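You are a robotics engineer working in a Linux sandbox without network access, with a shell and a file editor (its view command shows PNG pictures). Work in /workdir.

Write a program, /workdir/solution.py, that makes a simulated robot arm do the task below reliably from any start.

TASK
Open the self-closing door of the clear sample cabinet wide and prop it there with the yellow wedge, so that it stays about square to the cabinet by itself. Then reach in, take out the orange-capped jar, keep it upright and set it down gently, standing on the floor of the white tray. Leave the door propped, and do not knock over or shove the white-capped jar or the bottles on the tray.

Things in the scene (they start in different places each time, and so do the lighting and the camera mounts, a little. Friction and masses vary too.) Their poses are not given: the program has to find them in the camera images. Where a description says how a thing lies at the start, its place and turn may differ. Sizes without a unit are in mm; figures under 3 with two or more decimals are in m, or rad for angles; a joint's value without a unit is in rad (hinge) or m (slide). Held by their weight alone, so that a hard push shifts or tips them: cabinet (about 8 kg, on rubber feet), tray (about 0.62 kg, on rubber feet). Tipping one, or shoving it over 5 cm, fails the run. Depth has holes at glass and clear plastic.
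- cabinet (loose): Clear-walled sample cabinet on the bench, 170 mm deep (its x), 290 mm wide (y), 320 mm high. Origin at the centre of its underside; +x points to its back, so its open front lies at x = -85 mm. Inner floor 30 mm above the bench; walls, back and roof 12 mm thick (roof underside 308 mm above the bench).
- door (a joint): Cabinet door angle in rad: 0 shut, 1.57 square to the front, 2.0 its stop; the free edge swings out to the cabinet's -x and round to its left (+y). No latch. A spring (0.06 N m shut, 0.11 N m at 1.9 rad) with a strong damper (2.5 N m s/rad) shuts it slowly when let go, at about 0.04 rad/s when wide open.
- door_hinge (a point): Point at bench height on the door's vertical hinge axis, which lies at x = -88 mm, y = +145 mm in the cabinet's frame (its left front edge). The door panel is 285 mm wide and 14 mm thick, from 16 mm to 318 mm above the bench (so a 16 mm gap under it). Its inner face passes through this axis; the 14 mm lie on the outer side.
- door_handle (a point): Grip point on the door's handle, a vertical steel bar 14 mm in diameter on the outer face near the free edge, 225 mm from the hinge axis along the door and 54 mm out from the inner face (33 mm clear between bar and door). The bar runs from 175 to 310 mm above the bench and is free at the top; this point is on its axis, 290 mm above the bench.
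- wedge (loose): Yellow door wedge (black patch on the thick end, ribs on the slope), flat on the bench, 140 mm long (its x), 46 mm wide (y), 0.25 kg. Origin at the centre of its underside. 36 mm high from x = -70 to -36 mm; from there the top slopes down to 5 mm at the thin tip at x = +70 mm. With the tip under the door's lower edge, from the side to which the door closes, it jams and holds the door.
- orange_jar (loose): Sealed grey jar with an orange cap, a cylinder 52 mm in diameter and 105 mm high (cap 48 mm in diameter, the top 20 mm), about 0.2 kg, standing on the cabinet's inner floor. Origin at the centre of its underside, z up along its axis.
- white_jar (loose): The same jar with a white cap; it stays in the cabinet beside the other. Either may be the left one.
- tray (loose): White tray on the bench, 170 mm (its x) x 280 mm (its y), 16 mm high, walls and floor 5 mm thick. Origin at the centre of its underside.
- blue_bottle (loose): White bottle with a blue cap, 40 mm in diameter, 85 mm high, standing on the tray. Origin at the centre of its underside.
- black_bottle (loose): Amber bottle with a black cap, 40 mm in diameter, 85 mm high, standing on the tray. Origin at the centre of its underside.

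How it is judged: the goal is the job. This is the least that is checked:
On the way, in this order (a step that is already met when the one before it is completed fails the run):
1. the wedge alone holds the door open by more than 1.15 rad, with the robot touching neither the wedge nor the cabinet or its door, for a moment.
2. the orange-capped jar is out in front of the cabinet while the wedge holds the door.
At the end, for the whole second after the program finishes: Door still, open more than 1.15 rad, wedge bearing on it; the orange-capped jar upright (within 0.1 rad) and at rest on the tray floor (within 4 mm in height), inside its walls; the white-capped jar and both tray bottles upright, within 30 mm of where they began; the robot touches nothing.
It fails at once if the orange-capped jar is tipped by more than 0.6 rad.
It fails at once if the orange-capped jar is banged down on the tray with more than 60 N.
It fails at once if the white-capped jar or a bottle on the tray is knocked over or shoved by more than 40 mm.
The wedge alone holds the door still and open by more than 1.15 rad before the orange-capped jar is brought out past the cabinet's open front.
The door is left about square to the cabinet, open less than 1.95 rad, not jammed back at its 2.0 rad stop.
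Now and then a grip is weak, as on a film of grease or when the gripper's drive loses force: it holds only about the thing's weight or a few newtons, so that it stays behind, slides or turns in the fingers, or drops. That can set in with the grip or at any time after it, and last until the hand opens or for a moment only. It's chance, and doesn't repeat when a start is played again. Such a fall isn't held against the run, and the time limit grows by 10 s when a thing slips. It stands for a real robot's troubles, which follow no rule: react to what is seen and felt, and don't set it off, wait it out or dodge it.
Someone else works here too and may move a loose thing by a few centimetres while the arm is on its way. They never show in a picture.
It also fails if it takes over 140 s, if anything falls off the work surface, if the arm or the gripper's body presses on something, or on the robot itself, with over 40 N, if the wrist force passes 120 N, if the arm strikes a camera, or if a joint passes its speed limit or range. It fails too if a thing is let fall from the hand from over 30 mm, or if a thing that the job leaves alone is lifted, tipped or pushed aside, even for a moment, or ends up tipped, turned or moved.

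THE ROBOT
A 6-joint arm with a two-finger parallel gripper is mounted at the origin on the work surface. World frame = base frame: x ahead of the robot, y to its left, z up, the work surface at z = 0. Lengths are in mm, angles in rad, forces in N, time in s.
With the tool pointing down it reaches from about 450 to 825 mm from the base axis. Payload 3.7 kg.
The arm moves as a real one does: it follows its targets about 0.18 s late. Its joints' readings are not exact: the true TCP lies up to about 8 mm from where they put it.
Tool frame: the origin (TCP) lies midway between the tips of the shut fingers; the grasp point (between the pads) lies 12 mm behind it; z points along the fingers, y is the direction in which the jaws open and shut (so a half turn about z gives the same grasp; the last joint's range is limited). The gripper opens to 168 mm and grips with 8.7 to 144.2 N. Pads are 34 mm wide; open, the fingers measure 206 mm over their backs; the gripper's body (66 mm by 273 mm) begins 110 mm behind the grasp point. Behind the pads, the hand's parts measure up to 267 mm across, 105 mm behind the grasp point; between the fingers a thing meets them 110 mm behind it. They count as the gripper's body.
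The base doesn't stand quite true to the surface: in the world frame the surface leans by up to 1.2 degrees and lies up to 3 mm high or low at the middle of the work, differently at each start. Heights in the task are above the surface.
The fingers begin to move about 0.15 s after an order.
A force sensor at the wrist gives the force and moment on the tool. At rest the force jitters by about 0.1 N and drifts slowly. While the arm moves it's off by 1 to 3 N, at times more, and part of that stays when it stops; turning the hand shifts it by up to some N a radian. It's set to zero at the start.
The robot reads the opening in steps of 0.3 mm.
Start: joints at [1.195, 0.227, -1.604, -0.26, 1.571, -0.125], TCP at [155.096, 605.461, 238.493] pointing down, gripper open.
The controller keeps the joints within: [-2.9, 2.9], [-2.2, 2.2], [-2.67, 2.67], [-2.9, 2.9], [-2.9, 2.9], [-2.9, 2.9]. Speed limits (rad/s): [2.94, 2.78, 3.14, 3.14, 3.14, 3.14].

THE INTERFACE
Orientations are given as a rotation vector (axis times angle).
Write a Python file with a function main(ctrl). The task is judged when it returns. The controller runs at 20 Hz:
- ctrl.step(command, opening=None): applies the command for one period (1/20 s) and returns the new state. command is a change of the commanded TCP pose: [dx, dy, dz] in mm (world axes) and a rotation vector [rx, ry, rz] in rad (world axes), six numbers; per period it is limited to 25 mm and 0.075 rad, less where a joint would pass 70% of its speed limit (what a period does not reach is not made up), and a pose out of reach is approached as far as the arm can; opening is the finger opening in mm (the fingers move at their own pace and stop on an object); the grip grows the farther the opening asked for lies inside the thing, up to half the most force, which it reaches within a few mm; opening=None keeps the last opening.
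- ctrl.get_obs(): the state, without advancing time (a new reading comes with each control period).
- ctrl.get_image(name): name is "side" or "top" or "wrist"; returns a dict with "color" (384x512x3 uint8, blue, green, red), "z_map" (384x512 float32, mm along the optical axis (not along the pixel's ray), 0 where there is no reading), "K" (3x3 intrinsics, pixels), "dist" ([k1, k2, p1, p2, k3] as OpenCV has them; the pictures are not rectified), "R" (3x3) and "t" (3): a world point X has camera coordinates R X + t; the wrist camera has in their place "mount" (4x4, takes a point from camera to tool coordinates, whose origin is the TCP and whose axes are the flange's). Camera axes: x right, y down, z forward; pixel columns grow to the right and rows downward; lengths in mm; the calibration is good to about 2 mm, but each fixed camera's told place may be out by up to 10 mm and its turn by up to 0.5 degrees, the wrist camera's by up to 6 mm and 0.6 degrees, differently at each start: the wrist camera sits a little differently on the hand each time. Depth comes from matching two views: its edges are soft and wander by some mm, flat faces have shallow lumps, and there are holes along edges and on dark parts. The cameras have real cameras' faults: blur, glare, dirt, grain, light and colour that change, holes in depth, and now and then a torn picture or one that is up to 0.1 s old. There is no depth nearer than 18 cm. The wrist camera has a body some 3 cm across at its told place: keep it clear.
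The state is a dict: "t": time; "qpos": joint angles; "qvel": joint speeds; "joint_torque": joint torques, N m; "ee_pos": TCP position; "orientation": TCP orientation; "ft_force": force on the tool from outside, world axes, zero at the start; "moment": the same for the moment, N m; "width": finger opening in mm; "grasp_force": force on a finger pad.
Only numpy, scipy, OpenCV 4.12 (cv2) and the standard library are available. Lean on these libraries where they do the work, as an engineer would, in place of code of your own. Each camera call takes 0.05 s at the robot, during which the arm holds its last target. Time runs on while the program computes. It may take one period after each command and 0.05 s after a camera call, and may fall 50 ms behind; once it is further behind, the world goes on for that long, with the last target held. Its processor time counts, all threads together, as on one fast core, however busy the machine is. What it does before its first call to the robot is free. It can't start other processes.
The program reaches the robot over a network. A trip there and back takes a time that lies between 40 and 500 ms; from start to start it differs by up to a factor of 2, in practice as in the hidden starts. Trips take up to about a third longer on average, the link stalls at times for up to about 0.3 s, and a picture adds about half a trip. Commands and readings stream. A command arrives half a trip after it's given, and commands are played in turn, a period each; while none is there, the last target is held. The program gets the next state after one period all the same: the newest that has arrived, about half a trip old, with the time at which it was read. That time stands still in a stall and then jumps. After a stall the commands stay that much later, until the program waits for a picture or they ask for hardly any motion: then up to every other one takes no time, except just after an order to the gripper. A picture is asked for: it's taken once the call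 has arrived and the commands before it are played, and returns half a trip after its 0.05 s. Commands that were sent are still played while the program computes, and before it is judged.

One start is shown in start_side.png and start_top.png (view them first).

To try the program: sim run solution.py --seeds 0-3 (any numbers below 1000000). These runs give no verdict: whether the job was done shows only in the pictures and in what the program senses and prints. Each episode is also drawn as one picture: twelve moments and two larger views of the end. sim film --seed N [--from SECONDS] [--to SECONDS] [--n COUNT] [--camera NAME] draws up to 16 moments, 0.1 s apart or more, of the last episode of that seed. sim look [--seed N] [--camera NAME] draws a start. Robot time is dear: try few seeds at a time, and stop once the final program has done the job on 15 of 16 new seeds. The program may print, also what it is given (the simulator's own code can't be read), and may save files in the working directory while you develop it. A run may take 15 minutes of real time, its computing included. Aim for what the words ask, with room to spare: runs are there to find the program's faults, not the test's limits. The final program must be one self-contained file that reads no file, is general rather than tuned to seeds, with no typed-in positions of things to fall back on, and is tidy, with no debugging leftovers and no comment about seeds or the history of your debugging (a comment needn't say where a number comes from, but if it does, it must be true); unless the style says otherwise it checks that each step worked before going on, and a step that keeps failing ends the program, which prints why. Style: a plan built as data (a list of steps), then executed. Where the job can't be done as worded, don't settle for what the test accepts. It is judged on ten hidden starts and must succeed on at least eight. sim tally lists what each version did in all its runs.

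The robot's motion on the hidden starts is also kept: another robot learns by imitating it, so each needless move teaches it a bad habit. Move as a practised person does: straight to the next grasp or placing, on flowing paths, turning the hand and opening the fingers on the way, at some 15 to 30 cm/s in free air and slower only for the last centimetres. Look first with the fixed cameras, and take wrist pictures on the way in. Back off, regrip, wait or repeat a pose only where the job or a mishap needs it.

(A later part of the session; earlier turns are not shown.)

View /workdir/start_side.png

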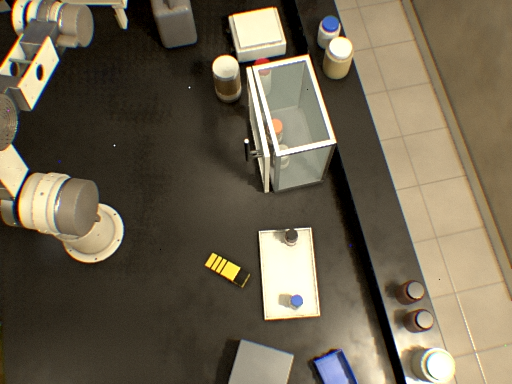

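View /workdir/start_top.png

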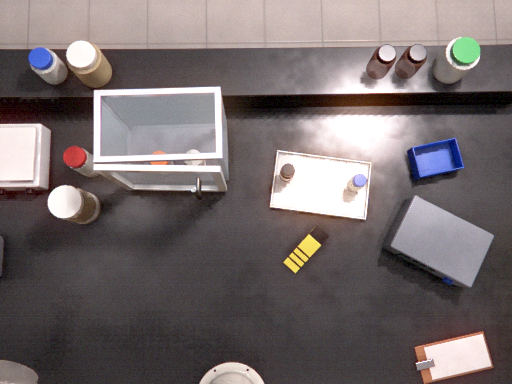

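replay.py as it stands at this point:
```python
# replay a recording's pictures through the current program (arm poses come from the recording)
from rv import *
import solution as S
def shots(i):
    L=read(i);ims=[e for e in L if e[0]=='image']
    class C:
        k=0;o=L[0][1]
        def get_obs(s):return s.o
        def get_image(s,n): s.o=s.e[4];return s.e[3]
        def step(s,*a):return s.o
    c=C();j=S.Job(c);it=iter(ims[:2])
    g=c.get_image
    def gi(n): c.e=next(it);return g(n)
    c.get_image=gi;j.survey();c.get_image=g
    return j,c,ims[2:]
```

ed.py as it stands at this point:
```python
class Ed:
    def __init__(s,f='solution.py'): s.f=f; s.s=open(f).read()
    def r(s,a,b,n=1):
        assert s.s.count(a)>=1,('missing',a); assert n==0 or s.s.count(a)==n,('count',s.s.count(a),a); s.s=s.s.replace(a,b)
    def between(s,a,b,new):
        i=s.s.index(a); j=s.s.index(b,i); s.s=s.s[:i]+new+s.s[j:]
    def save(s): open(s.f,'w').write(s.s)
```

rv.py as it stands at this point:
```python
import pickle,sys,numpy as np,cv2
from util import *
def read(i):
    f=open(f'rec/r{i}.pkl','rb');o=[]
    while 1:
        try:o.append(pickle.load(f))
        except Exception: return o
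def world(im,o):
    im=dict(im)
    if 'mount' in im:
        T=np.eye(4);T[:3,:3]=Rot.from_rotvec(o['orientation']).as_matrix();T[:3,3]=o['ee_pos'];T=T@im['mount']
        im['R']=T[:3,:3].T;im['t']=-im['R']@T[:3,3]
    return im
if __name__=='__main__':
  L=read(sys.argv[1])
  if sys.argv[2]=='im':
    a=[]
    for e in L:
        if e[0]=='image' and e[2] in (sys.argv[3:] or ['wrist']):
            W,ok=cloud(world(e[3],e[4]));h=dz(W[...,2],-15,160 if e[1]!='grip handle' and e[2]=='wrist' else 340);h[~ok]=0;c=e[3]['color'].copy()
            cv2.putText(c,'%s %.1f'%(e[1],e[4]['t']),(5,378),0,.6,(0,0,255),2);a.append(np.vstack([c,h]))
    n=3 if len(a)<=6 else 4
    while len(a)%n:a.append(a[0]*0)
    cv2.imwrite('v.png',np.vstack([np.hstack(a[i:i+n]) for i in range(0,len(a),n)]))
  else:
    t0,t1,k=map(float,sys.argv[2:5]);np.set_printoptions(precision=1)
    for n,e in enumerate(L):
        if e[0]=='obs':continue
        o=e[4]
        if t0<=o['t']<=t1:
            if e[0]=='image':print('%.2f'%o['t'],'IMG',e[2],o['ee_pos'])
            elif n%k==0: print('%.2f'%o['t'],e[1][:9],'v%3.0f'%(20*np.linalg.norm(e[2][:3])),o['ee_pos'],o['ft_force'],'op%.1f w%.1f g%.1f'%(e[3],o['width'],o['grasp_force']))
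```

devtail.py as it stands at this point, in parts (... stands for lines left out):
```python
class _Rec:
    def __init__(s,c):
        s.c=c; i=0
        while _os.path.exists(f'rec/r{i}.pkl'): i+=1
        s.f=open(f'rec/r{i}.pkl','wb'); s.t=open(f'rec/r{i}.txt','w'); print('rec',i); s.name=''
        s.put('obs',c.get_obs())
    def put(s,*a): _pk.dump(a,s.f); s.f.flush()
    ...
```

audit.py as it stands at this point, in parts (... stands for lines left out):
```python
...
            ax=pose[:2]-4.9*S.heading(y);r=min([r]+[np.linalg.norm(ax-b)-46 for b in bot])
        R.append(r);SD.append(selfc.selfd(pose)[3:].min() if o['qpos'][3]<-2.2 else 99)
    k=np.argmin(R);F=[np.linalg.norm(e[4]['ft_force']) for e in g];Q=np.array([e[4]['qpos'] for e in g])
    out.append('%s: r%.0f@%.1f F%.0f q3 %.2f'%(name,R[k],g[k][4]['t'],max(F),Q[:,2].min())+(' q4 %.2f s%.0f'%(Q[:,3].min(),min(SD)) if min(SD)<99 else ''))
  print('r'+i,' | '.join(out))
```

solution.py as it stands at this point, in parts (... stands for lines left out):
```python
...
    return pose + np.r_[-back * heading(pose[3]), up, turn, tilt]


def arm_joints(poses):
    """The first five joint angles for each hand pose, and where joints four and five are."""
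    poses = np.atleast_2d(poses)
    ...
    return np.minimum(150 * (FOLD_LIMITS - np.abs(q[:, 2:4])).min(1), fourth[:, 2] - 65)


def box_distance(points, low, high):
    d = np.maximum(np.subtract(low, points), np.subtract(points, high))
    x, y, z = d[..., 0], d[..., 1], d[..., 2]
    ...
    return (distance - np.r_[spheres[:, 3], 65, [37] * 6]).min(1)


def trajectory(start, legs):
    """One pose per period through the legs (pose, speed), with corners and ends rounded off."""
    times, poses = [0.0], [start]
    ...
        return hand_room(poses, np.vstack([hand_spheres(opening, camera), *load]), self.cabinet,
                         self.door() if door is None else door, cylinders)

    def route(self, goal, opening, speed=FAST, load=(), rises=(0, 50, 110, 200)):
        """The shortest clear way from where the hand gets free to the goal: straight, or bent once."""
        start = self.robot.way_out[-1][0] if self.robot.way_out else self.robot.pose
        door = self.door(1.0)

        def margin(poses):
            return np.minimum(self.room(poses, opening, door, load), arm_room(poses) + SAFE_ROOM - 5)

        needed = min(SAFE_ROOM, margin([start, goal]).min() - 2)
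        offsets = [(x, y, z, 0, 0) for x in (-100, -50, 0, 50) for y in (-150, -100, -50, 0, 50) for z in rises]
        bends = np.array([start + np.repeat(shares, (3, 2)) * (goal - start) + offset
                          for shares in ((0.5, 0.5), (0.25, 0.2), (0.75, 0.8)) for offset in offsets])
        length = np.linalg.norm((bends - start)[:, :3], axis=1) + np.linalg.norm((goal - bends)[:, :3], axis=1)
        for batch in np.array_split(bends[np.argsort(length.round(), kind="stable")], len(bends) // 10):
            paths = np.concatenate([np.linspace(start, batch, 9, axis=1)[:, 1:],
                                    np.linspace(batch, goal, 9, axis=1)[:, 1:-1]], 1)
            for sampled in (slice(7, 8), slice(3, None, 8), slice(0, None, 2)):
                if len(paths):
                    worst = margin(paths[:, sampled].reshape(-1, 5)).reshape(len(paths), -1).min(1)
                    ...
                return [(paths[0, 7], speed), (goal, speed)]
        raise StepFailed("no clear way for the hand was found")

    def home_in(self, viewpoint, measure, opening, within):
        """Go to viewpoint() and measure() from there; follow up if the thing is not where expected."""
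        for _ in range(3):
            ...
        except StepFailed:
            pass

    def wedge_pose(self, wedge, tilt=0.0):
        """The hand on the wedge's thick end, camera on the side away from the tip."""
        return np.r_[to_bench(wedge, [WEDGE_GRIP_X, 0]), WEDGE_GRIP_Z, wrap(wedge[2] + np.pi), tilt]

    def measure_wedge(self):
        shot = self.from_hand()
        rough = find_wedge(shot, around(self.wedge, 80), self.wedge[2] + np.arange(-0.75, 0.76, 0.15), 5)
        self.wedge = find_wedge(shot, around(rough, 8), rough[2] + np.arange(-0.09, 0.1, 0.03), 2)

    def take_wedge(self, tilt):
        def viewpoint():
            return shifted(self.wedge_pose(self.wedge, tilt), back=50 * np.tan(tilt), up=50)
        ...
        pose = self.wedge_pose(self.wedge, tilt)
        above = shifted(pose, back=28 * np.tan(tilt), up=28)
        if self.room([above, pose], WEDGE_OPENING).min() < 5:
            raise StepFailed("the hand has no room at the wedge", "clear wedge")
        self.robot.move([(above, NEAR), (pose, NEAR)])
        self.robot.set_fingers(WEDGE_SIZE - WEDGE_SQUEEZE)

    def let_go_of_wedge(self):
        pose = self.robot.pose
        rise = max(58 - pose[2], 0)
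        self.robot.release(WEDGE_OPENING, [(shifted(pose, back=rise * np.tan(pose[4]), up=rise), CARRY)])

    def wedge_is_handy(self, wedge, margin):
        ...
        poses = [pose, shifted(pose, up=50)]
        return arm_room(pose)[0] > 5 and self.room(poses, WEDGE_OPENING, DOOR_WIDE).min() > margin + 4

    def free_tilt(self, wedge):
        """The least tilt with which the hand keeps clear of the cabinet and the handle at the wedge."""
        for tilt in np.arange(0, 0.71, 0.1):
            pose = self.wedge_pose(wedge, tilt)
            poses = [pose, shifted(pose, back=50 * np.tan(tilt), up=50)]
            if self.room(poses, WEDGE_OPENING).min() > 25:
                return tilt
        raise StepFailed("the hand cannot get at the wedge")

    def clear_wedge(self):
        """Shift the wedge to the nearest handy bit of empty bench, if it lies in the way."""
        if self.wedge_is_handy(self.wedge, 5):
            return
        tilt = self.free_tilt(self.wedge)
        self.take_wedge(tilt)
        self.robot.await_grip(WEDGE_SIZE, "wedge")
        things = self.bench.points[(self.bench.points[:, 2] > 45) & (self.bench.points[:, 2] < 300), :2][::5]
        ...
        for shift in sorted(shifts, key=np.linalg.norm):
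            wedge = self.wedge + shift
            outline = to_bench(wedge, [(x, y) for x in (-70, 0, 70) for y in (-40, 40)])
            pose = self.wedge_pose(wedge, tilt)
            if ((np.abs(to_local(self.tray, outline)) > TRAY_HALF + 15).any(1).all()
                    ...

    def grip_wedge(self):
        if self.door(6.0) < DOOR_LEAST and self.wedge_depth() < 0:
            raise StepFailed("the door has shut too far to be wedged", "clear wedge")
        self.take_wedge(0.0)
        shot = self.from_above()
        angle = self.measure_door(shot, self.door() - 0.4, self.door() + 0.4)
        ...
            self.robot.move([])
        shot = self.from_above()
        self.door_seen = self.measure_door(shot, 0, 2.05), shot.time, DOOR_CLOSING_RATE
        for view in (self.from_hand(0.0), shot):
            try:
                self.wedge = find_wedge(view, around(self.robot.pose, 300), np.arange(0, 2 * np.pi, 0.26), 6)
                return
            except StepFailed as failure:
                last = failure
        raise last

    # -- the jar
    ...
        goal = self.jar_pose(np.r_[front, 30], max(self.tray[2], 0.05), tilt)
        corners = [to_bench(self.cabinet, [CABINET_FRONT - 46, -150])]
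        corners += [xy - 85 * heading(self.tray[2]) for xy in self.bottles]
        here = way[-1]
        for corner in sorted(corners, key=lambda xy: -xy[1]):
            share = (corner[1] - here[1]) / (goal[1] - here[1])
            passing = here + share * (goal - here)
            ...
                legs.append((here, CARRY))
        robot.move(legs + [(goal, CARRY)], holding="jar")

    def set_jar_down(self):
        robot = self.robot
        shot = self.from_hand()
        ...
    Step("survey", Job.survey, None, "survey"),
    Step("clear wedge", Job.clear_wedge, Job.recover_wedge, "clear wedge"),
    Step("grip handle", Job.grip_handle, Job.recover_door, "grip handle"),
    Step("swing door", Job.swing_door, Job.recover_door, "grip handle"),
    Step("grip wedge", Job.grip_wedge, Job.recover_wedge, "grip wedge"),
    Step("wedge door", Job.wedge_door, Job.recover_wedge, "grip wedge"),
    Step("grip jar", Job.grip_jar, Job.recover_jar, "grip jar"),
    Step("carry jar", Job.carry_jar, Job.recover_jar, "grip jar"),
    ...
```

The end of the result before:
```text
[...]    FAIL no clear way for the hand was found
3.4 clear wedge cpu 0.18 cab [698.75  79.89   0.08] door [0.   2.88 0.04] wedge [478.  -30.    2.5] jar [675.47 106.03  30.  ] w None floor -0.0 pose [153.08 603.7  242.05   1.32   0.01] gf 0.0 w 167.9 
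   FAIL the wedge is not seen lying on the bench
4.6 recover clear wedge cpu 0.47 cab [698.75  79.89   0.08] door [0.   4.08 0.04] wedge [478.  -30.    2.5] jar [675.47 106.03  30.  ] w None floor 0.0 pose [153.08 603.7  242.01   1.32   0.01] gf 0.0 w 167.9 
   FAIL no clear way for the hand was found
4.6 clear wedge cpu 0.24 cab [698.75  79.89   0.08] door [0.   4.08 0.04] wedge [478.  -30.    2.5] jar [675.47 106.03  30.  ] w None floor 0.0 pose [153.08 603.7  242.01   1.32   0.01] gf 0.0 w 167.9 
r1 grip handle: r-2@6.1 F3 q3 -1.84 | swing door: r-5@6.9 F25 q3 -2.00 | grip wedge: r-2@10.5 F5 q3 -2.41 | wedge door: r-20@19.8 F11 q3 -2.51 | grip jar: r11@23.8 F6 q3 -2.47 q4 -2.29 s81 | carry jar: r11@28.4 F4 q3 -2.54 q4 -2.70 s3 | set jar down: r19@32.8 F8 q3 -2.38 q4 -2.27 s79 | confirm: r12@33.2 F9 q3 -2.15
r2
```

```bash
cd /workdir; cat > t3.py <<'E'
from replay import *
j,c,ims=shots(2)
j.robot.camera=np.array([86.4,19.6,-221])
for t in np.arange(0,.81,.1):
    p=j.wedge_pose(j.wedge,t);P=[S.shifted(p,back=u*np.tan(t),up=u) for u in(0,50,100,200)]
    print('%.1f'%t,j.room(P,66),S.arm_room(P),j.room([S.shifted(p,up=u) for u in (50,100,200)],66),S.arm_room([S.shifted(p,up=u) for u in (50,100,200)]))
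E
python3 t3.py
```

```text
0.0 [-4.443 -4.443 -4.443  3.671] [59.646 63.868 72.232 99.621] [-4.443 -4.443  3.671] [63.868 72.232 99.621]
0.1 [-6.711 -6.676 -6.641 10.637] [46.226 46.566 51.704 74.493] [-6.711 -5.96   2.064] [48.639 55.648 81.297]
0.2 [-6.364  1.35   9.064 27.044] [35.455 31.366 32.83  51.159] [-6.364 -6.364  2.09 ] [35.441 40.559 63.879]
0.3 [ 3.103 14.875 26.647 47.353] [28.007 18.845 15.865 29.412] [3.103 3.103 2.416] [24.893 27.414 47.491]
0.4 [12.54  28.63  44.72  70.052] [24.555  9.833  1.37   9.22 ] [12.54  11.626  2.383] [17.796 16.905 32.396]
0.5 [21.853 42.643 59.236 95.182] [25.529  5.247 -9.677 -9.249] [21.853 15.64   2.315] [14.955  9.962 19.073]
0.6 [ 30.948  56.984  72.242 123.441] [ 16.49    5.642 -15.995 -25.525] [30.948 19.727  2.17 ] [16.857  7.555  8.33 ]
0.7 [ 39.736  71.79   85.22  155.962] [-10.107 -12.39  -16.806 -38.51 ] [39.736 23.05   3.244] [ 4.409 10.255  1.363]
0.8 [ 46.223  85.407 101.888 194.487] [-30.706 -40.815 -40.59  -45.046] [46.223 26.442  3.368] [-22.171  -5.235  -0.473]
```

```bash
cd /workdir; python3 - <<'E'
from ed import Ed
e=Ed()
e.between("def trajectory(","def trajectory(",'''def detour(start, goal, is_clear, rises):
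    """The pose at which to bend, if at all, for the shortest clear way from start to goal."""
    offsets = [(x, y, z, 0, 0) for x in (-100, -50, 0, 50) for y in (-150, -100, -50, 0, 50) for z in rises]
    bends = np.array([start + np.repeat(shares, (3, 2)) * (goal - start) + offset
                      for shares in ((0.5, 0.5), (0.25, 0.2), (0.75, 0.8)) for offset in offsets])
    length = np.linalg.norm((bends - start)[:, :3], axis=1) + np.linalg.norm((goal - bends)[:, :3], axis=1)
    for batch in np.array_split(bends[np.argsort(length.round(), kind="stable")], len(bends) // 10):
        paths = np.concatenate([np.linspace(start, batch, 13, axis=1)[:, 1:],
                                np.linspace(batch, goal, 13, axis=1)[:, 1:-1]], 1)
        for sampled in (slice(11, 12), slice(5, None, 12), slice(0, None, 2)):
            if len(paths):
                paths = paths[is_clear(paths[:, sampled].reshape(-1, 5)).reshape(len(paths), -1).all(1)]
        if len(paths):
            return paths[0, 11]
    return None


''')
e.between("    def route(","    def home_in",'''    def route(self, goal, opening, speed=FAST, load=(), rises=(0, 50, 110, 200)):
        """Legs of a short, clear way from where the hand gets free to the goal."""
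        start = self.robot.way_out[-1][0] if self.robot.way_out else self.robot.pose
        door = self.door(1.0)

        def margin(poses):
            return np.minimum(self.room(poses, opening, door, load), arm_room(poses) + SAFE_ROOM - 3)

        needed = min(SAFE_ROOM, margin([start, goal]).min() - 2)
        for entry in [goal] + [shifted(goal, back=back, up=rises[-1], tilt=-goal[4] / 2) for back in (0, 40)]:
            if margin(np.linspace(entry, goal, 6)).min() >= needed:
                bend = detour(start, entry, lambda poses: margin(poses) >= needed, rises)
                if bend is not None:
                    return [(bend, speed), (entry, speed), (goal, speed)]
        raise StepFailed("no clear way for the hand was found")

''')
e.between("    def wedge_pose(","    def measure_wedge",'''    def wedge_pose(self, wedge, x=WEDGE_GRIP_X, tilt=0.0):
        """The hand on the wedge at this point of its length, camera on the side away from the tip."""
        z = np.interp(x, [WEDGE_GRIP_X, 0], [WEDGE_GRIP_Z, 11]) + 12 * np.sin(tilt)
        return np.r_[to_bench(wedge, [x, 0]), z, wrap(wedge[2] + np.pi), tilt]

''')
e.between("    def take_wedge(","    def let_go_of_wedge",'''    def take_wedge(self, *grasp):
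        self.home_in(lambda: withdrawn(self.wedge_pose(self.wedge, *grasp), 50), self.measure_wedge,
                     WEDGE_OPENING, 55)
        pose = self.wedge_pose(self.wedge, *grasp)
        above = withdrawn(pose, 30)
        if self.room([above, pose], WEDGE_OPENING).min() < 5:
            raise StepFailed("the hand has no room at the wedge", "clear wedge")
        self.robot.move([(above, NEAR), (pose, NEAR)])
        self.robot.set_fingers(WEDGE_SIZE - WEDGE_SQUEEZE)

''')
e.r('''        rise = max(58 - pose[2], 0)
        self.robot.release(WEDGE_OPENING, [(shifted(pose, back=rise * np.tan(pose[4]), up=rise), CARRY)])''',
'''        self.robot.release(WEDGE_OPENING, [(withdrawn(pose, max(60 - pose[2], 0)), CARRY)])''')
e.r('''def arm_joints(''','''def withdrawn(pose, up):
    """The pose drawn back along the fingers until it is this much higher."""
    return shifted(pose, back=up * np.tan(pose[4]), up=up)


def arm_joints(''')
e.between("    def free_tilt(","    def clear_wedge",'''    def cramped_wedge_grasp(self):
        """Where along the wedge to take it, and with what tilt, to keep clear of cabinet and handle."""
        grasps = [(x, tilt) for tilt in np.arange(0, 0.61, 0.1) for x in (-40, -20, 0)]
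        poses = np.array([self.wedge_pose(self.wedge, *grasp) for grasp in grasps])
        room = np.min([np.minimum(self.room(way, WEDGE_OPENING), arm_room(way) + 20)
                       for way in (poses, [withdrawn(pose, 50) for pose in poses])], 0)
        if room.max() < 12:
            raise StepFailed("the hand cannot get at the wedge")
        return grasps[np.minimum(room, 28).argmax()]

''')
e.r("""        tilt = self.free_tilt(self.wedge)
        self.take_wedge(tilt)""","""        grasp = self.cramped_wedge_grasp()
        self.take_wedge(*grasp)""")
e.r("pose = self.wedge_pose(wedge, tilt)","pose = self.wedge_pose(wedge, *grasp)")
e.r("self.take_wedge(0.0)","self.take_wedge()")
e.r("""        for view in (self.from_hand(0.0), shot):
            try:
                self.wedge = find_wedge(view, around(self.robot.pose, 300), np.arange(0, 2 * np.pi, 0.26), 6)
                return
            except StepFailed as failure:
                last = failure
        raise last""","""        yaws = np.arange(0, 2 * np.pi, 0.26)
        try:
            self.wedge = find_wedge(shot, WORK_AREA, yaws, 7)
        except StepFailed:
            self.wedge = find_wedge(self.from_hand(0.0), around(self.robot.pose, 200), yaws, 6)""")
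e.between("        here = way[-1]\n","    def set_jar_down",'''        stops = [way[-1]]
        for corner in sorted(corners, key=lambda xy: -xy[1]):
            share = (corner[1] - stops[-1][1]) / (goal[1] - stops[-1][1])
            passing = stops[-1] + share * (goal - stops[-1])
            if 0 < share < 1 and passing[0] > corner[0]:
                stops.append(np.r_[corner, passing[2:]])
        for start, stop in zip(stops, stops[1:] + [goal]):
            count = 2 + int(np.linalg.norm((stop - start)[:3]) / 35)
            legs += [(unfolded(pose), CARRY) for pose in np.linspace(start, stop, count)[1:]]
        robot.move(legs, holding="jar")

''')
e.r('''def box_distance(''','''def unfolded(pose):
    """The pose turned to the left as far as it takes for the arm not to fold too tightly."""
    poses = np.array([shifted(pose, turn=turn) for turn in np.arange(0, 0.41, 0.04)])
    return poses[np.minimum(arm_room(poses), 5).argmax()]


def box_distance(''')
e.save()
e=Ed('devtail.py')
e.r("""        while _os.path.exists(f'rec/r{i}.pkl'): i+=1
        s.f=open(f'rec/r{i}.pkl','wb');""","""        while True:
            try: s.f=open(f'rec/r{i}.pkl','xb'); break
            except FileExistsError: i+=1
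        pass;""")
e.save()
E
cat > audit.py <<'E'
from rv import *
import solution as S, selfc, itertools
def audit(L):
  out=[]
  for name,g in itertools.groupby(L,lambda e:e[1]):
    g=list(g);R=[];SD=[];Q=[]
    for e in g:
        cab,door,wj,bot,lean,fl=e[5];o=e[4];ln=Rot.from_rotvec(lean).inv()
        y,p,_=(ln*Rot.from_rotvec(o['orientation'])).as_euler('ZYX');pose=np.r_[ln.apply(o['ee_pos']-[0,0,fl]),y,-p]
        cyl=[(b,40,90) for b in bot]+([(wj,52,135)] if wj is not None else [])
        if name=='wedge door':
            while S.to_local(S.door_place(cab,door),pose[:2])[0]<75 and door<2: door+=.01
        r=S.hand_room(pose,S.hand_spheres(o['width'],[86.4,19.6,-221]),cab,door,cyl)[0]
        if 260<pose[2]<322 and np.linalg.norm(S.to_local(S.door_place(cab,door),pose[:2])-S.HANDLE)<20 or name=='swing door': r=99
        if 'jar' in name and o['grasp_force']>2:
            ax=pose[:2]-4.9*S.heading(y);r=min([r]+[np.linalg.norm(ax-b)-46 for b in bot]+[S.cabinet_distance(np.r_[ax,100][None],cab,door)[0]-26])
        q=S.arm_joints(pose)[0][0];Q.append(q)
        R.append(r);SD.append(selfc.selfd(pose)[3:].min() if q[3]<-2.4 else 99)
    k=np.argmin(R);F=[np.linalg.norm(e[4]['ft_force']) for e in g];Q=np.array(Q)
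    out.append((name,R[k],g[k][4]['t'],max(F),Q[:,2].min(),Q[:,3].min(),min(SD)))
  return out
def fmt(out): return ' | '.join('%s r%.0f@%.1f F%.0f'%o[:4]+(' q3 %.2f'%o[4] if o[4]<-2.6 else '')+(' q4 %.2f s%.0f'%o[5:] if o[6]<30 else '') for o in out)
if __name__=='__main__':
  for i in sys.argv[1:]: print('r'+i,fmt(audit([e for e in read(i) if e[0]=='step'])))
E
cat > mock.py <<'E'
# kinematic stand-in: checks the planned paths over many random layouts, without pictures
import sys,numpy as np,solution as S,audit,time
from solution import *
np.set_printoptions(precision=2,suppress=True,linewidth=200)
class Ctrl:
    def __init__(s):
        s.p=np.array([155.,605,238]);s.R=Rotation.from_rotvec([2.4814,1.9258,0]);s.t=0;s.w=168;s.L=[];s.hist=[(s.p,s.R)]*3;s.a=(s.p,s.R);s.op=168;s.maxq=0
    def get_obs(s): return dict(t=s.t,ee_pos=s.a[0],orientation=s.a[1].as_rotvec(),ft_force=np.zeros(3),width=s.w+.5,grasp_force=20.*(s.op in(13.2,45,51) and s.w==s.op))
    def step(s,c,op):
        assert np.linalg.norm(c[:3])<25 and np.linalg.norm(c[3:])<.075,c
        s.p=s.p+c[:3];s.R=Rotation.from_rotvec(c[3:])*s.R;s.t+=.05;s.op=op;s.w+=np.clip(op-s.w,-8,8);s.w=op if abs(s.w-op)<1e-6 else s.w
        s.a=(s.a[0]+.3*(s.p-s.a[0]),Rotation.from_rotvec(.3*(s.R*s.a[1].inv()).as_rotvec())*s.a[1])
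        o=s.get_obs();j=s.job;s.L.append(('step',s.name,c,op,o,(j.cabinet,j.door(),j.white_jar,j.bottles,np.zeros(3),0)));return o
class J(Job):
    def survey(s):
        g=s.g;U=g.uniform
        s.cabinet=np.array([U(652,715),U(10,205),U(-.13,.13)]);s.door_seen=(U(0,.06),0,.02)
        while 1:
            s.tray=np.array([U(590,645),U(-360,-225),U(-.2,.2)])
            if to_local(s.cabinet,to_bench(s.tray,[[85,140],[-85,140]]))[:,1].max()<-165:break
        s.bottles=list(to_bench(s.tray,[[U(-45,45),U(76,100)],[U(-45,45),-U(76,95)]]))
        while 1:
            s.wedge=np.r_[U(440,545)*heading(U(-.66,-.03)),np.pi+U(-.95,.6)];o=to_bench(s.wedge,[(x,y) for x in(-70,0,70) for y in(-23,23)])
            if (np.abs(to_local(s.tray,o))>TRAY_HALF+8).any(1).all() and (np.abs(to_local(s.cabinet,o))>[135,180]).any(1).all():break
        a=[[U(-42,-17),U(29,39)],[U(-42,-17),U(-58,-49)]];a=a[::g.choice([1,-1])];s.lj=np.array(a)
        s.jar=np.r_[to_bench(s.cabinet,a[0]),30];s.wj=to_bench(s.cabinet,a[1]);s.bench=Shot(np.array([[900,900,100.]]),0,0);s.w0=s.wedge
    def from_above(s): s.robot.hold(.45);return Shot(np.zeros((1,3)),0,s.robot.time)
    def from_hand(s,settle=.2): s.robot.hold(settle+.45);s.robot.camera=np.array([86.4,19.6,-221]);return Shot(np.zeros((1,3)),0,s.robot.time)
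    def measure_door(s,*a): return s.door()
    def measure_tray(s,*a): pass
    def spot_wedge(s,*a): pass
    def measure_handle(s): s.from_hand()
    def measure_wedge(s): s.from_hand()
    def measure_jars(s): s.from_above();s.from_hand(0);s.white_jar=s.wj;s.door_seen=(S.DOOR_PROPPED-.02,0,0)
    def measure_held_jar(s,sh): return s.robot.pose[2]-71
    def confirm(s): s.robot.move([])
def run(i):
    c=Ctrl();j=J(c);j.g=np.random.default_rng(i);c.job=j;msg=''
    for st in PLAN:
        c.name=st.name
        try: getattr(j,st.action.__name__)()
        except StepFailed as e: msg='FAIL %s: %s'%(st.name,e);break
    out=audit.audit(c.L)
    bad=[o for o in out if o[1]<(4 if 'jar' in o[0] else 10) or o[4]<-2.665 or o[6]<10]
    return '%d %s t%.0f %s%s'%(i,msg,c.t,'clr ' if j.w0 is not j.wedge and any(o[0]=='clear wedge' for o in out) else '',audit.fmt(bad))+('\n      cab %s wedge %s jars %s'%(j.cabinet,j.w0,j.lj.ravel()) if msg or bad else '')
if __name__=='__main__':
    from multiprocessing import Pool
    for r in Pool(4).map(run,range(int(sys.argv[1]),int(sys.argv[2]))):
        if '\n' in r or 'clr' in r: print(r)
E
OMP_NUM_THREADS=1 python3 mock.py 0 80
```

```text
0  t32 grip jar r4@22.5 F0 q4 -2.51 s27 | carry jar r4@25.5 F0 q4 -2.60 s9
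      cab [692.13  62.61  -0.12] wedge [ 440.6  -269.74    3.53] jars [-28.46  32.   -31.43 -57.75]
3  t36 clr 
4 FAIL clear wedge: there is no free place to shift the wedge to t5 clear wedge r-19@2.7 F0
      cab [711.41 109.71   0.12] wedge [512.89 -33.92   3.22] jars [-38.67  33.98 -29.66 -53.5 ]
7  t32 carry jar r7@24.5 F0 q4 -2.63 s4
      cab [691.38 184.96   0.07] wedge [ 411.92 -224.73    2.88] jars [-17.11 -50.87 -29.39  34.53]
8  t32 grip jar r1@23.7 F0 | carry jar r1@24.0 F0 q3 -2.61 q4 -2.59 s11 | confirm r7@31.6 F0
      cab [672.6  202.52  -0.05] wedge [ 399.68 -241.55    2.49] jars [-21.65  33.23 -35.6  -52.68]
9  t31 confirm r9@30.8 F0
      cab [706.83  65.93   0.03] wedge [ 457.97 -233.51    3.34] jars [-35.01  36.83 -17.31 -49.12]
10  t31 grip jar r3@18.6 F0 | carry jar r4@23.9 F0
      cab [712.23  50.5    0.09] wedge [ 454.66 -139.28    3.36] jars [-21.32  38.33 -38.38 -51.29]
11  t31 grip jar r4@21.8 F0 q4 -2.57 s16 | carry jar r2@24.5 F0 q3 -2.65 q4 -2.61 s7
      cab [660.1  107.36   0.03] wedge [448.42 -73.99   3.23] jars [-29.19  37.17 -28.27 -49.17]
12  t33 grip jar r3@23.2 F0 | carry jar r2@26.1 F0 q3 -2.69 q4 -2.58 s14
      cab [667.8  194.62  -0.08] wedge [ 412.11 -277.54    2.59] jars [-31.58  33.54 -30.3  -49.65]
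13  t32 carry jar r16@24.0 F0 q3 -2.75 q4 -2.65 s2
      cab [706.48 176.78   0.08] wedge [459.3  -79.17   3.71] jars [-17.18 -57.73 -28.54  36.37]
15  t32 carry jar r8@25.1 F0 q4 -2.61 s8
      cab [695.64 169.08  -0.04] wedge [ 503.36 -161.39    3.65] jars [-41.54  37.89 -32.26 -55.91]
16  t32 carry jar r11@26.6 F0 q4 -2.70 s-5
      cab [687.72  94.    -0.11] wedge [ 434.03 -273.54    3.26] jars [-25.42 -56.53 -18.03  38.85]
17  t31 grip jar r1@22.2 F0 | carry jar r2@24.7 F0
      cab [705.24  41.39   0.02] wedge [ 413.43 -287.26    3.74] jars [-21.19  29.37 -27.81 -52.52]
18  t32 carry jar r10@27.1 F0 q4 -2.65 s1
      cab [677.16 149.9   -0.06] wedge [ 431.5  -323.96    3.34] jars [-26.06 -56.86 -25.18  35.25]
19  t31 carry jar r7@23.9 F0 q3 -2.62 q4 -2.63 s5
      cab [678.48 190.54  -0.06] wedge [ 470.91 -121.76    3.61] jars [-22.96 -53.86 -40.8   29.9 ]
20  t32 carry jar r3@26.7 F0 q3 -2.65 q4 -2.70 s-6
      cab [669.64  99.92  -0.1 ] wedge [ 417.65 -212.06    2.31] jars [-21.67 -57.96 -40.69  37.07]
22  t31 grip jar r2@21.8 F0 q4 -2.53 s23 | carry jar r3@24.3 F0 q3 -2.62 q4 -2.60 s10 | confirm r7@30.5 F0
      cab [675.08  48.86  -0.11] wedge [ 410.26 -186.91    3.61] jars [-32.26  30.87 -40.33 -53.39]
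23  t32 carry jar r6@25.3 F0 q4 -2.60 s9
      cab [695.72 135.08  -0.1 ] wedge [ 388.01 -276.87    2.9 ] jars [-34.46  32.89 -28.49 -51.85]
24  t31 carry jar r12@24.0 F0 q3 -2.65 q4 -2.63 s4
      cab [672.81  89.01   0.02] wedge [ 433.3  -194.38    2.46] jars [-24.1  -54.66 -25.93  33.39]
25  t31 carry jar r7@25.9 F0 q3 -2.64 q4 -2.61 s8
      cab [662.13  10.06  -0.07] wedge [ 432.47 -142.7     3.12] jars [-31.66 -54.62 -22.25  31.79]
26  t31 carry jar r11@22.9 F0 q4 -2.65 s1
      cab [682.97  55.71  -0.11] wedge [ 405.25 -220.28    3.04] jars [-19.39 -55.84 -20.79  32.37]
27 FAIL clear wedge: the hand has no room at the wedge t4 clear wedge r-22@2.8 F0
      cab [695.96  71.19  -0.1 ] wedge [455.9  -54.03   3.6 ] jars [-23.16 -55.58 -34.46  32.55]
29  t32 grip jar r3@22.5 F0 q3 -2.69 q4 -2.51 s27 | carry jar r3@26.1 F0 q3 -2.64 q4 -2.57 s16 | confirm r9@31.4 F0
      cab [655.15 108.73   0.01] wedge [ 433.6 -261.4    3.5] jars [-31.47  29.28 -18.19 -49.51]
30 FAIL grip jar: the hand has no room at the jar t20 grip jar r-0@19.8 F0
      cab [666.86  93.68  -0.11] wedge [ 438.12 -127.67    2.34] jars [-17.87  33.34 -38.96 -49.88]
31  t31 grip jar r3@22.1 F0 q4 -2.60 s10 | carry jar r4@24.4 F0 q4 -2.60 s9
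      cab [708.9   23.2    0.04] wedge [ 401.39 -271.46    2.63] jars [-20.94 -49.93 -34.44  29.19]
32  t32 carry jar r4@26.9 F0 q3 -2.63 q4 -2.58 s14
      cab [662.1  121.58  -0.03] wedge [ 367.26 -270.29    2.55] jars [-41.78 -53.87 -26.81  38.05]
33  t32 confirm r8@31.1 F0
      cab [679.95 120.86   0.11] wedge [ 370.22 -247.27    2.72] jars [-41.61  36.73 -21.91 -57.81]
34  t32 carry jar r3@25.1 F0 q3 -2.70 q4 -2.58 s13
      cab [652.25 180.07  -0.07] wedge [ 413.71 -182.66    3.63] jars [-39.71  32.12 -25.21 -52.35]
35  t36 clr grip jar r3@26.3 F0 q3 -2.63 q4 -2.50 s29
      cab [673.29  99.41   0.11] wedge [456.66 -19.76   2.75] jars [-41.97  29.44 -41.28 -52.77]
36 FAIL clear wedge: the hand has no room at the wedge t4 clear wedge r-23@2.8 F0
      cab [663.38  87.66   0.1 ] wedge [ 468.36 -117.57    3.64] jars [-37.04 -53.64 -36.58  31.8 ]
38  t36 clr clear wedge r-5@2.8 F0
      cab [682.6   58.7    0.06] wedge [439.1  -87.45   3.23] jars [-32.11 -54.34 -32.03  34.25]
39  t31 carry jar r4@25.4 F0 q3 -2.60 q4 -2.57 s15
      cab [683.61 115.17  -0.09] wedge [ 440.28 -255.87    2.55] jars [-36.39  33.82 -27.88 -49.22]
41 FAIL grip wedge: the hand has no room at the wedge t12 grip wedge r-24@11.0 F0
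      cab [712.11 159.75  -0.1 ] wedge [501.87 -22.76   3.63] jars [-38.06 -55.5  -40.54  36.65]
42  t30 grip jar r11@22.1 F0 q4 -2.61 s10 | carry jar r13@24.1 F0 q4 -2.63 s5 | confirm r9@29.8 F0
      cab [700.76  95.58   0.09] wedge [ 423.01 -240.43    3.05] jars [-26.21 -51.18 -40.4   37.28]
44  t32 carry jar r5@27.2 F0 q3 -2.65 q4 -2.65 s1
      cab [659.72  60.33  -0.02] wedge [ 410.79 -310.82    3.43] jars [-37.07 -56.37 -19.48  34.24]
46 FAIL clear wedge: no clear way for the hand was found t0 
      cab [709.05  25.06  -0.06] wedge [486.18 -78.07   2.28] jars [-23.74  36.73 -40.34 -57.05]
47  t32 grip jar r3@22.5 F0 | carry jar r0@25.2 F0 q4 -2.54 s20
      cab [698.73 156.97  -0.01] wedge [ 466.9  -190.16    2.67] jars [-24.14  38.02 -37.16 -52.51]
48  t30 carry jar r7@23.7 F0 q4 -2.61 s8
      cab [676.43 126.18   0.  ] wedge [ 420.11 -158.39    2.78] jars [-25.27 -51.61 -37.51  32.49]
49 FAIL clear wedge: the hand cannot get at the wedge t0 
      cab [674.86 125.68  -0.03] wedge [448.84 -73.52   2.25] jars [-20.71  32.93 -41.18 -57.09]
50  t32 carry jar r13@24.5 F0 q4 -2.62 s5
      cab [701.61 172.57   0.01] wedge [ 433.12 -210.86    2.39] jars [-27.53 -49.97 -39.21  38.85]
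53 FAIL grip jar: the hand has no room at the jar t21 
      cab [652.7  150.19  -0.04] wedge [452.64 -76.87   3.58] jars [-24.39  29.8  -21.86 -54.64]
54 FAIL clear wedge: the hand cannot get at the wedge t0 
      cab [666.01 111.12  -0.11] wedge [506.63 -71.08   2.36] jars [-26.51 -49.44 -41.38  31.9 ]
55  t33 carry jar r9@27.1 F0 q4 -2.60 s10 | confirm r8@31.7 F0
      cab [704.43 179.78  -0.07] wedge [ 405.6  -297.82    2.72] jars [-27.28 -53.43 -39.96  38.71]
56 FAIL clear wedge: the hand cannot get at the wedge t0 
      cab [697.75  13.3    0.13] wedge [499.44 -53.69   2.29] jars [-33.23 -56.21 -20.74  38.83]
57 FAIL clear wedge: the hand has no room at the wedge t4 clear wedge r-25@2.9 F0
      cab [695.1  101.32   0.09] wedge [489.71 -30.55   3.68] jars [-28.25  35.45 -40.22 -55.74]
58 FAIL clear wedge: the hand cannot get at the wedge t0 
      cab [671.47 181.57  -0.07] wedge [467.48 -28.62   2.85] jars [-35.48  34.6  -18.44 -50.04]
60 FAIL clear wedge: the hand cannot get at the wedge t0 
      cab [672.43  15.29  -0.12] wedge [ 427.61 -174.92    2.36] jars [-34.66  34.01 -41.97 -53.08]
63  t33 carry jar r6@25.9 F0 q3 -2.62 q4 -2.60 s9
      cab [687.29 203.49  -0.08] wedge [ 419.9  -254.94    2.77] jars [-33.62  32.22 -29.34 -57.3 ]
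64  t32 grip jar r0@20.0 F0 | carry jar r3@24.2 F0 q4 -2.60 s10 | confirm r10@31.0 F0
      cab [711.44 112.05  -0.11] wedge [ 486.01 -110.17    2.26] jars [-18.    34.59 -29.38 -50.94]
65  t37 clr clear wedge r9@2.5 F0 q3 -2.64 | carry jar r3@30.2 F0 q3 -2.65 q4 -2.63 s5 | confirm r3@36.4 F0
      cab [654.99 111.05  -0.03] wedge [441.76 -28.78   2.96] jars [-32.63  37.57 -26.27 -53.65]
67 FAIL clear wedge: the hand has no room at the wedge t4 clear wedge r-23@3.6 F0
      cab [678.1   34.75   0.  ] wedge [436.62 -63.82   3.51] jars [-33.54 -54.6  -17.79  36.19]
68 FAIL clear wedge: no clear way for the hand was found t0 
      cab [682.52 175.42   0.05] wedge [517.59 -33.15   3.04] jars [-34.23  29.03 -31.47 -52.85]
69 FAIL clear wedge: there is no free place to shift the wedge to t5 clear wedge r-22@2.7 F0
      cab [688.56 112.74   0.09] wedge [439.94 -33.35   3.47] jars [-24.96  36.34 -40.3  -57.84]
71 FAIL grip jar: the hand has no room at the jar t21 grip jar r0@20.8 F0
      cab [667.97 112.87   0.07] wedge [ 429.23 -213.89    3.22] jars [-19.24  31.1  -28.38 -49.68]
72  t35 clr carry jar r3@29.3 F0
      cab [704.78  11.3   -0.07] wedge [ 464.08 -108.38    2.89] jars [-29.28  34.63 -22.69 -53.33]
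74 FAIL grip jar: the hand has no room at the jar t21 
      cab [708.35 111.54   0.05] wedge [ 521.2  -145.08    3.71] jars [-22.27  29.2  -38.19 -49.89]
75  t36 clr clear wedge r8@5.5 F0 q3 -2.68 | carry jar r10@29.5 F0 q3 -2.65 q4 -2.62 s6
      cab [665.44  39.86   0.04] wedge [445.58 -59.78   2.47] jars [-22.58 -54.04 -37.85  36.89]
76  t32 grip jar r3@22.0 F0 | confirm r8@31.5 F0
      cab [702.8  202.18   0.05] wedge [ 400.53 -196.09    2.62] jars [-34.19  29.02 -41.22 -55.95]
77  t33 grip jar r2@22.9 F0 | carry jar r-0@25.8 F0 q3 -2.65 q4 -2.57 s15
      cab [701.51 117.48  -0.07] wedge [ 421.74 -274.89    2.75] jars [-20.23  38.78 -24.32 -56.55]
78  t31 grip jar r1@20.4 F0 | carry jar r2@23.7 F0 q3 -2.62 q4 -2.61 s8
      cab [678.39 188.45   0.  ] wedge [455.81 -97.25   3.29] jars [-20.28  31.34 -18.85 -56.97]
79  t31 grip jar r0@20.9 F0 | carry jar r1@24.2 F0 | confirm r10@30.2 F0
      cab [709.93  23.97   0.11] wedge [ 419.62 -280.93    2.26] jars [-18.16  29.57 -20.09 -50.46]
```

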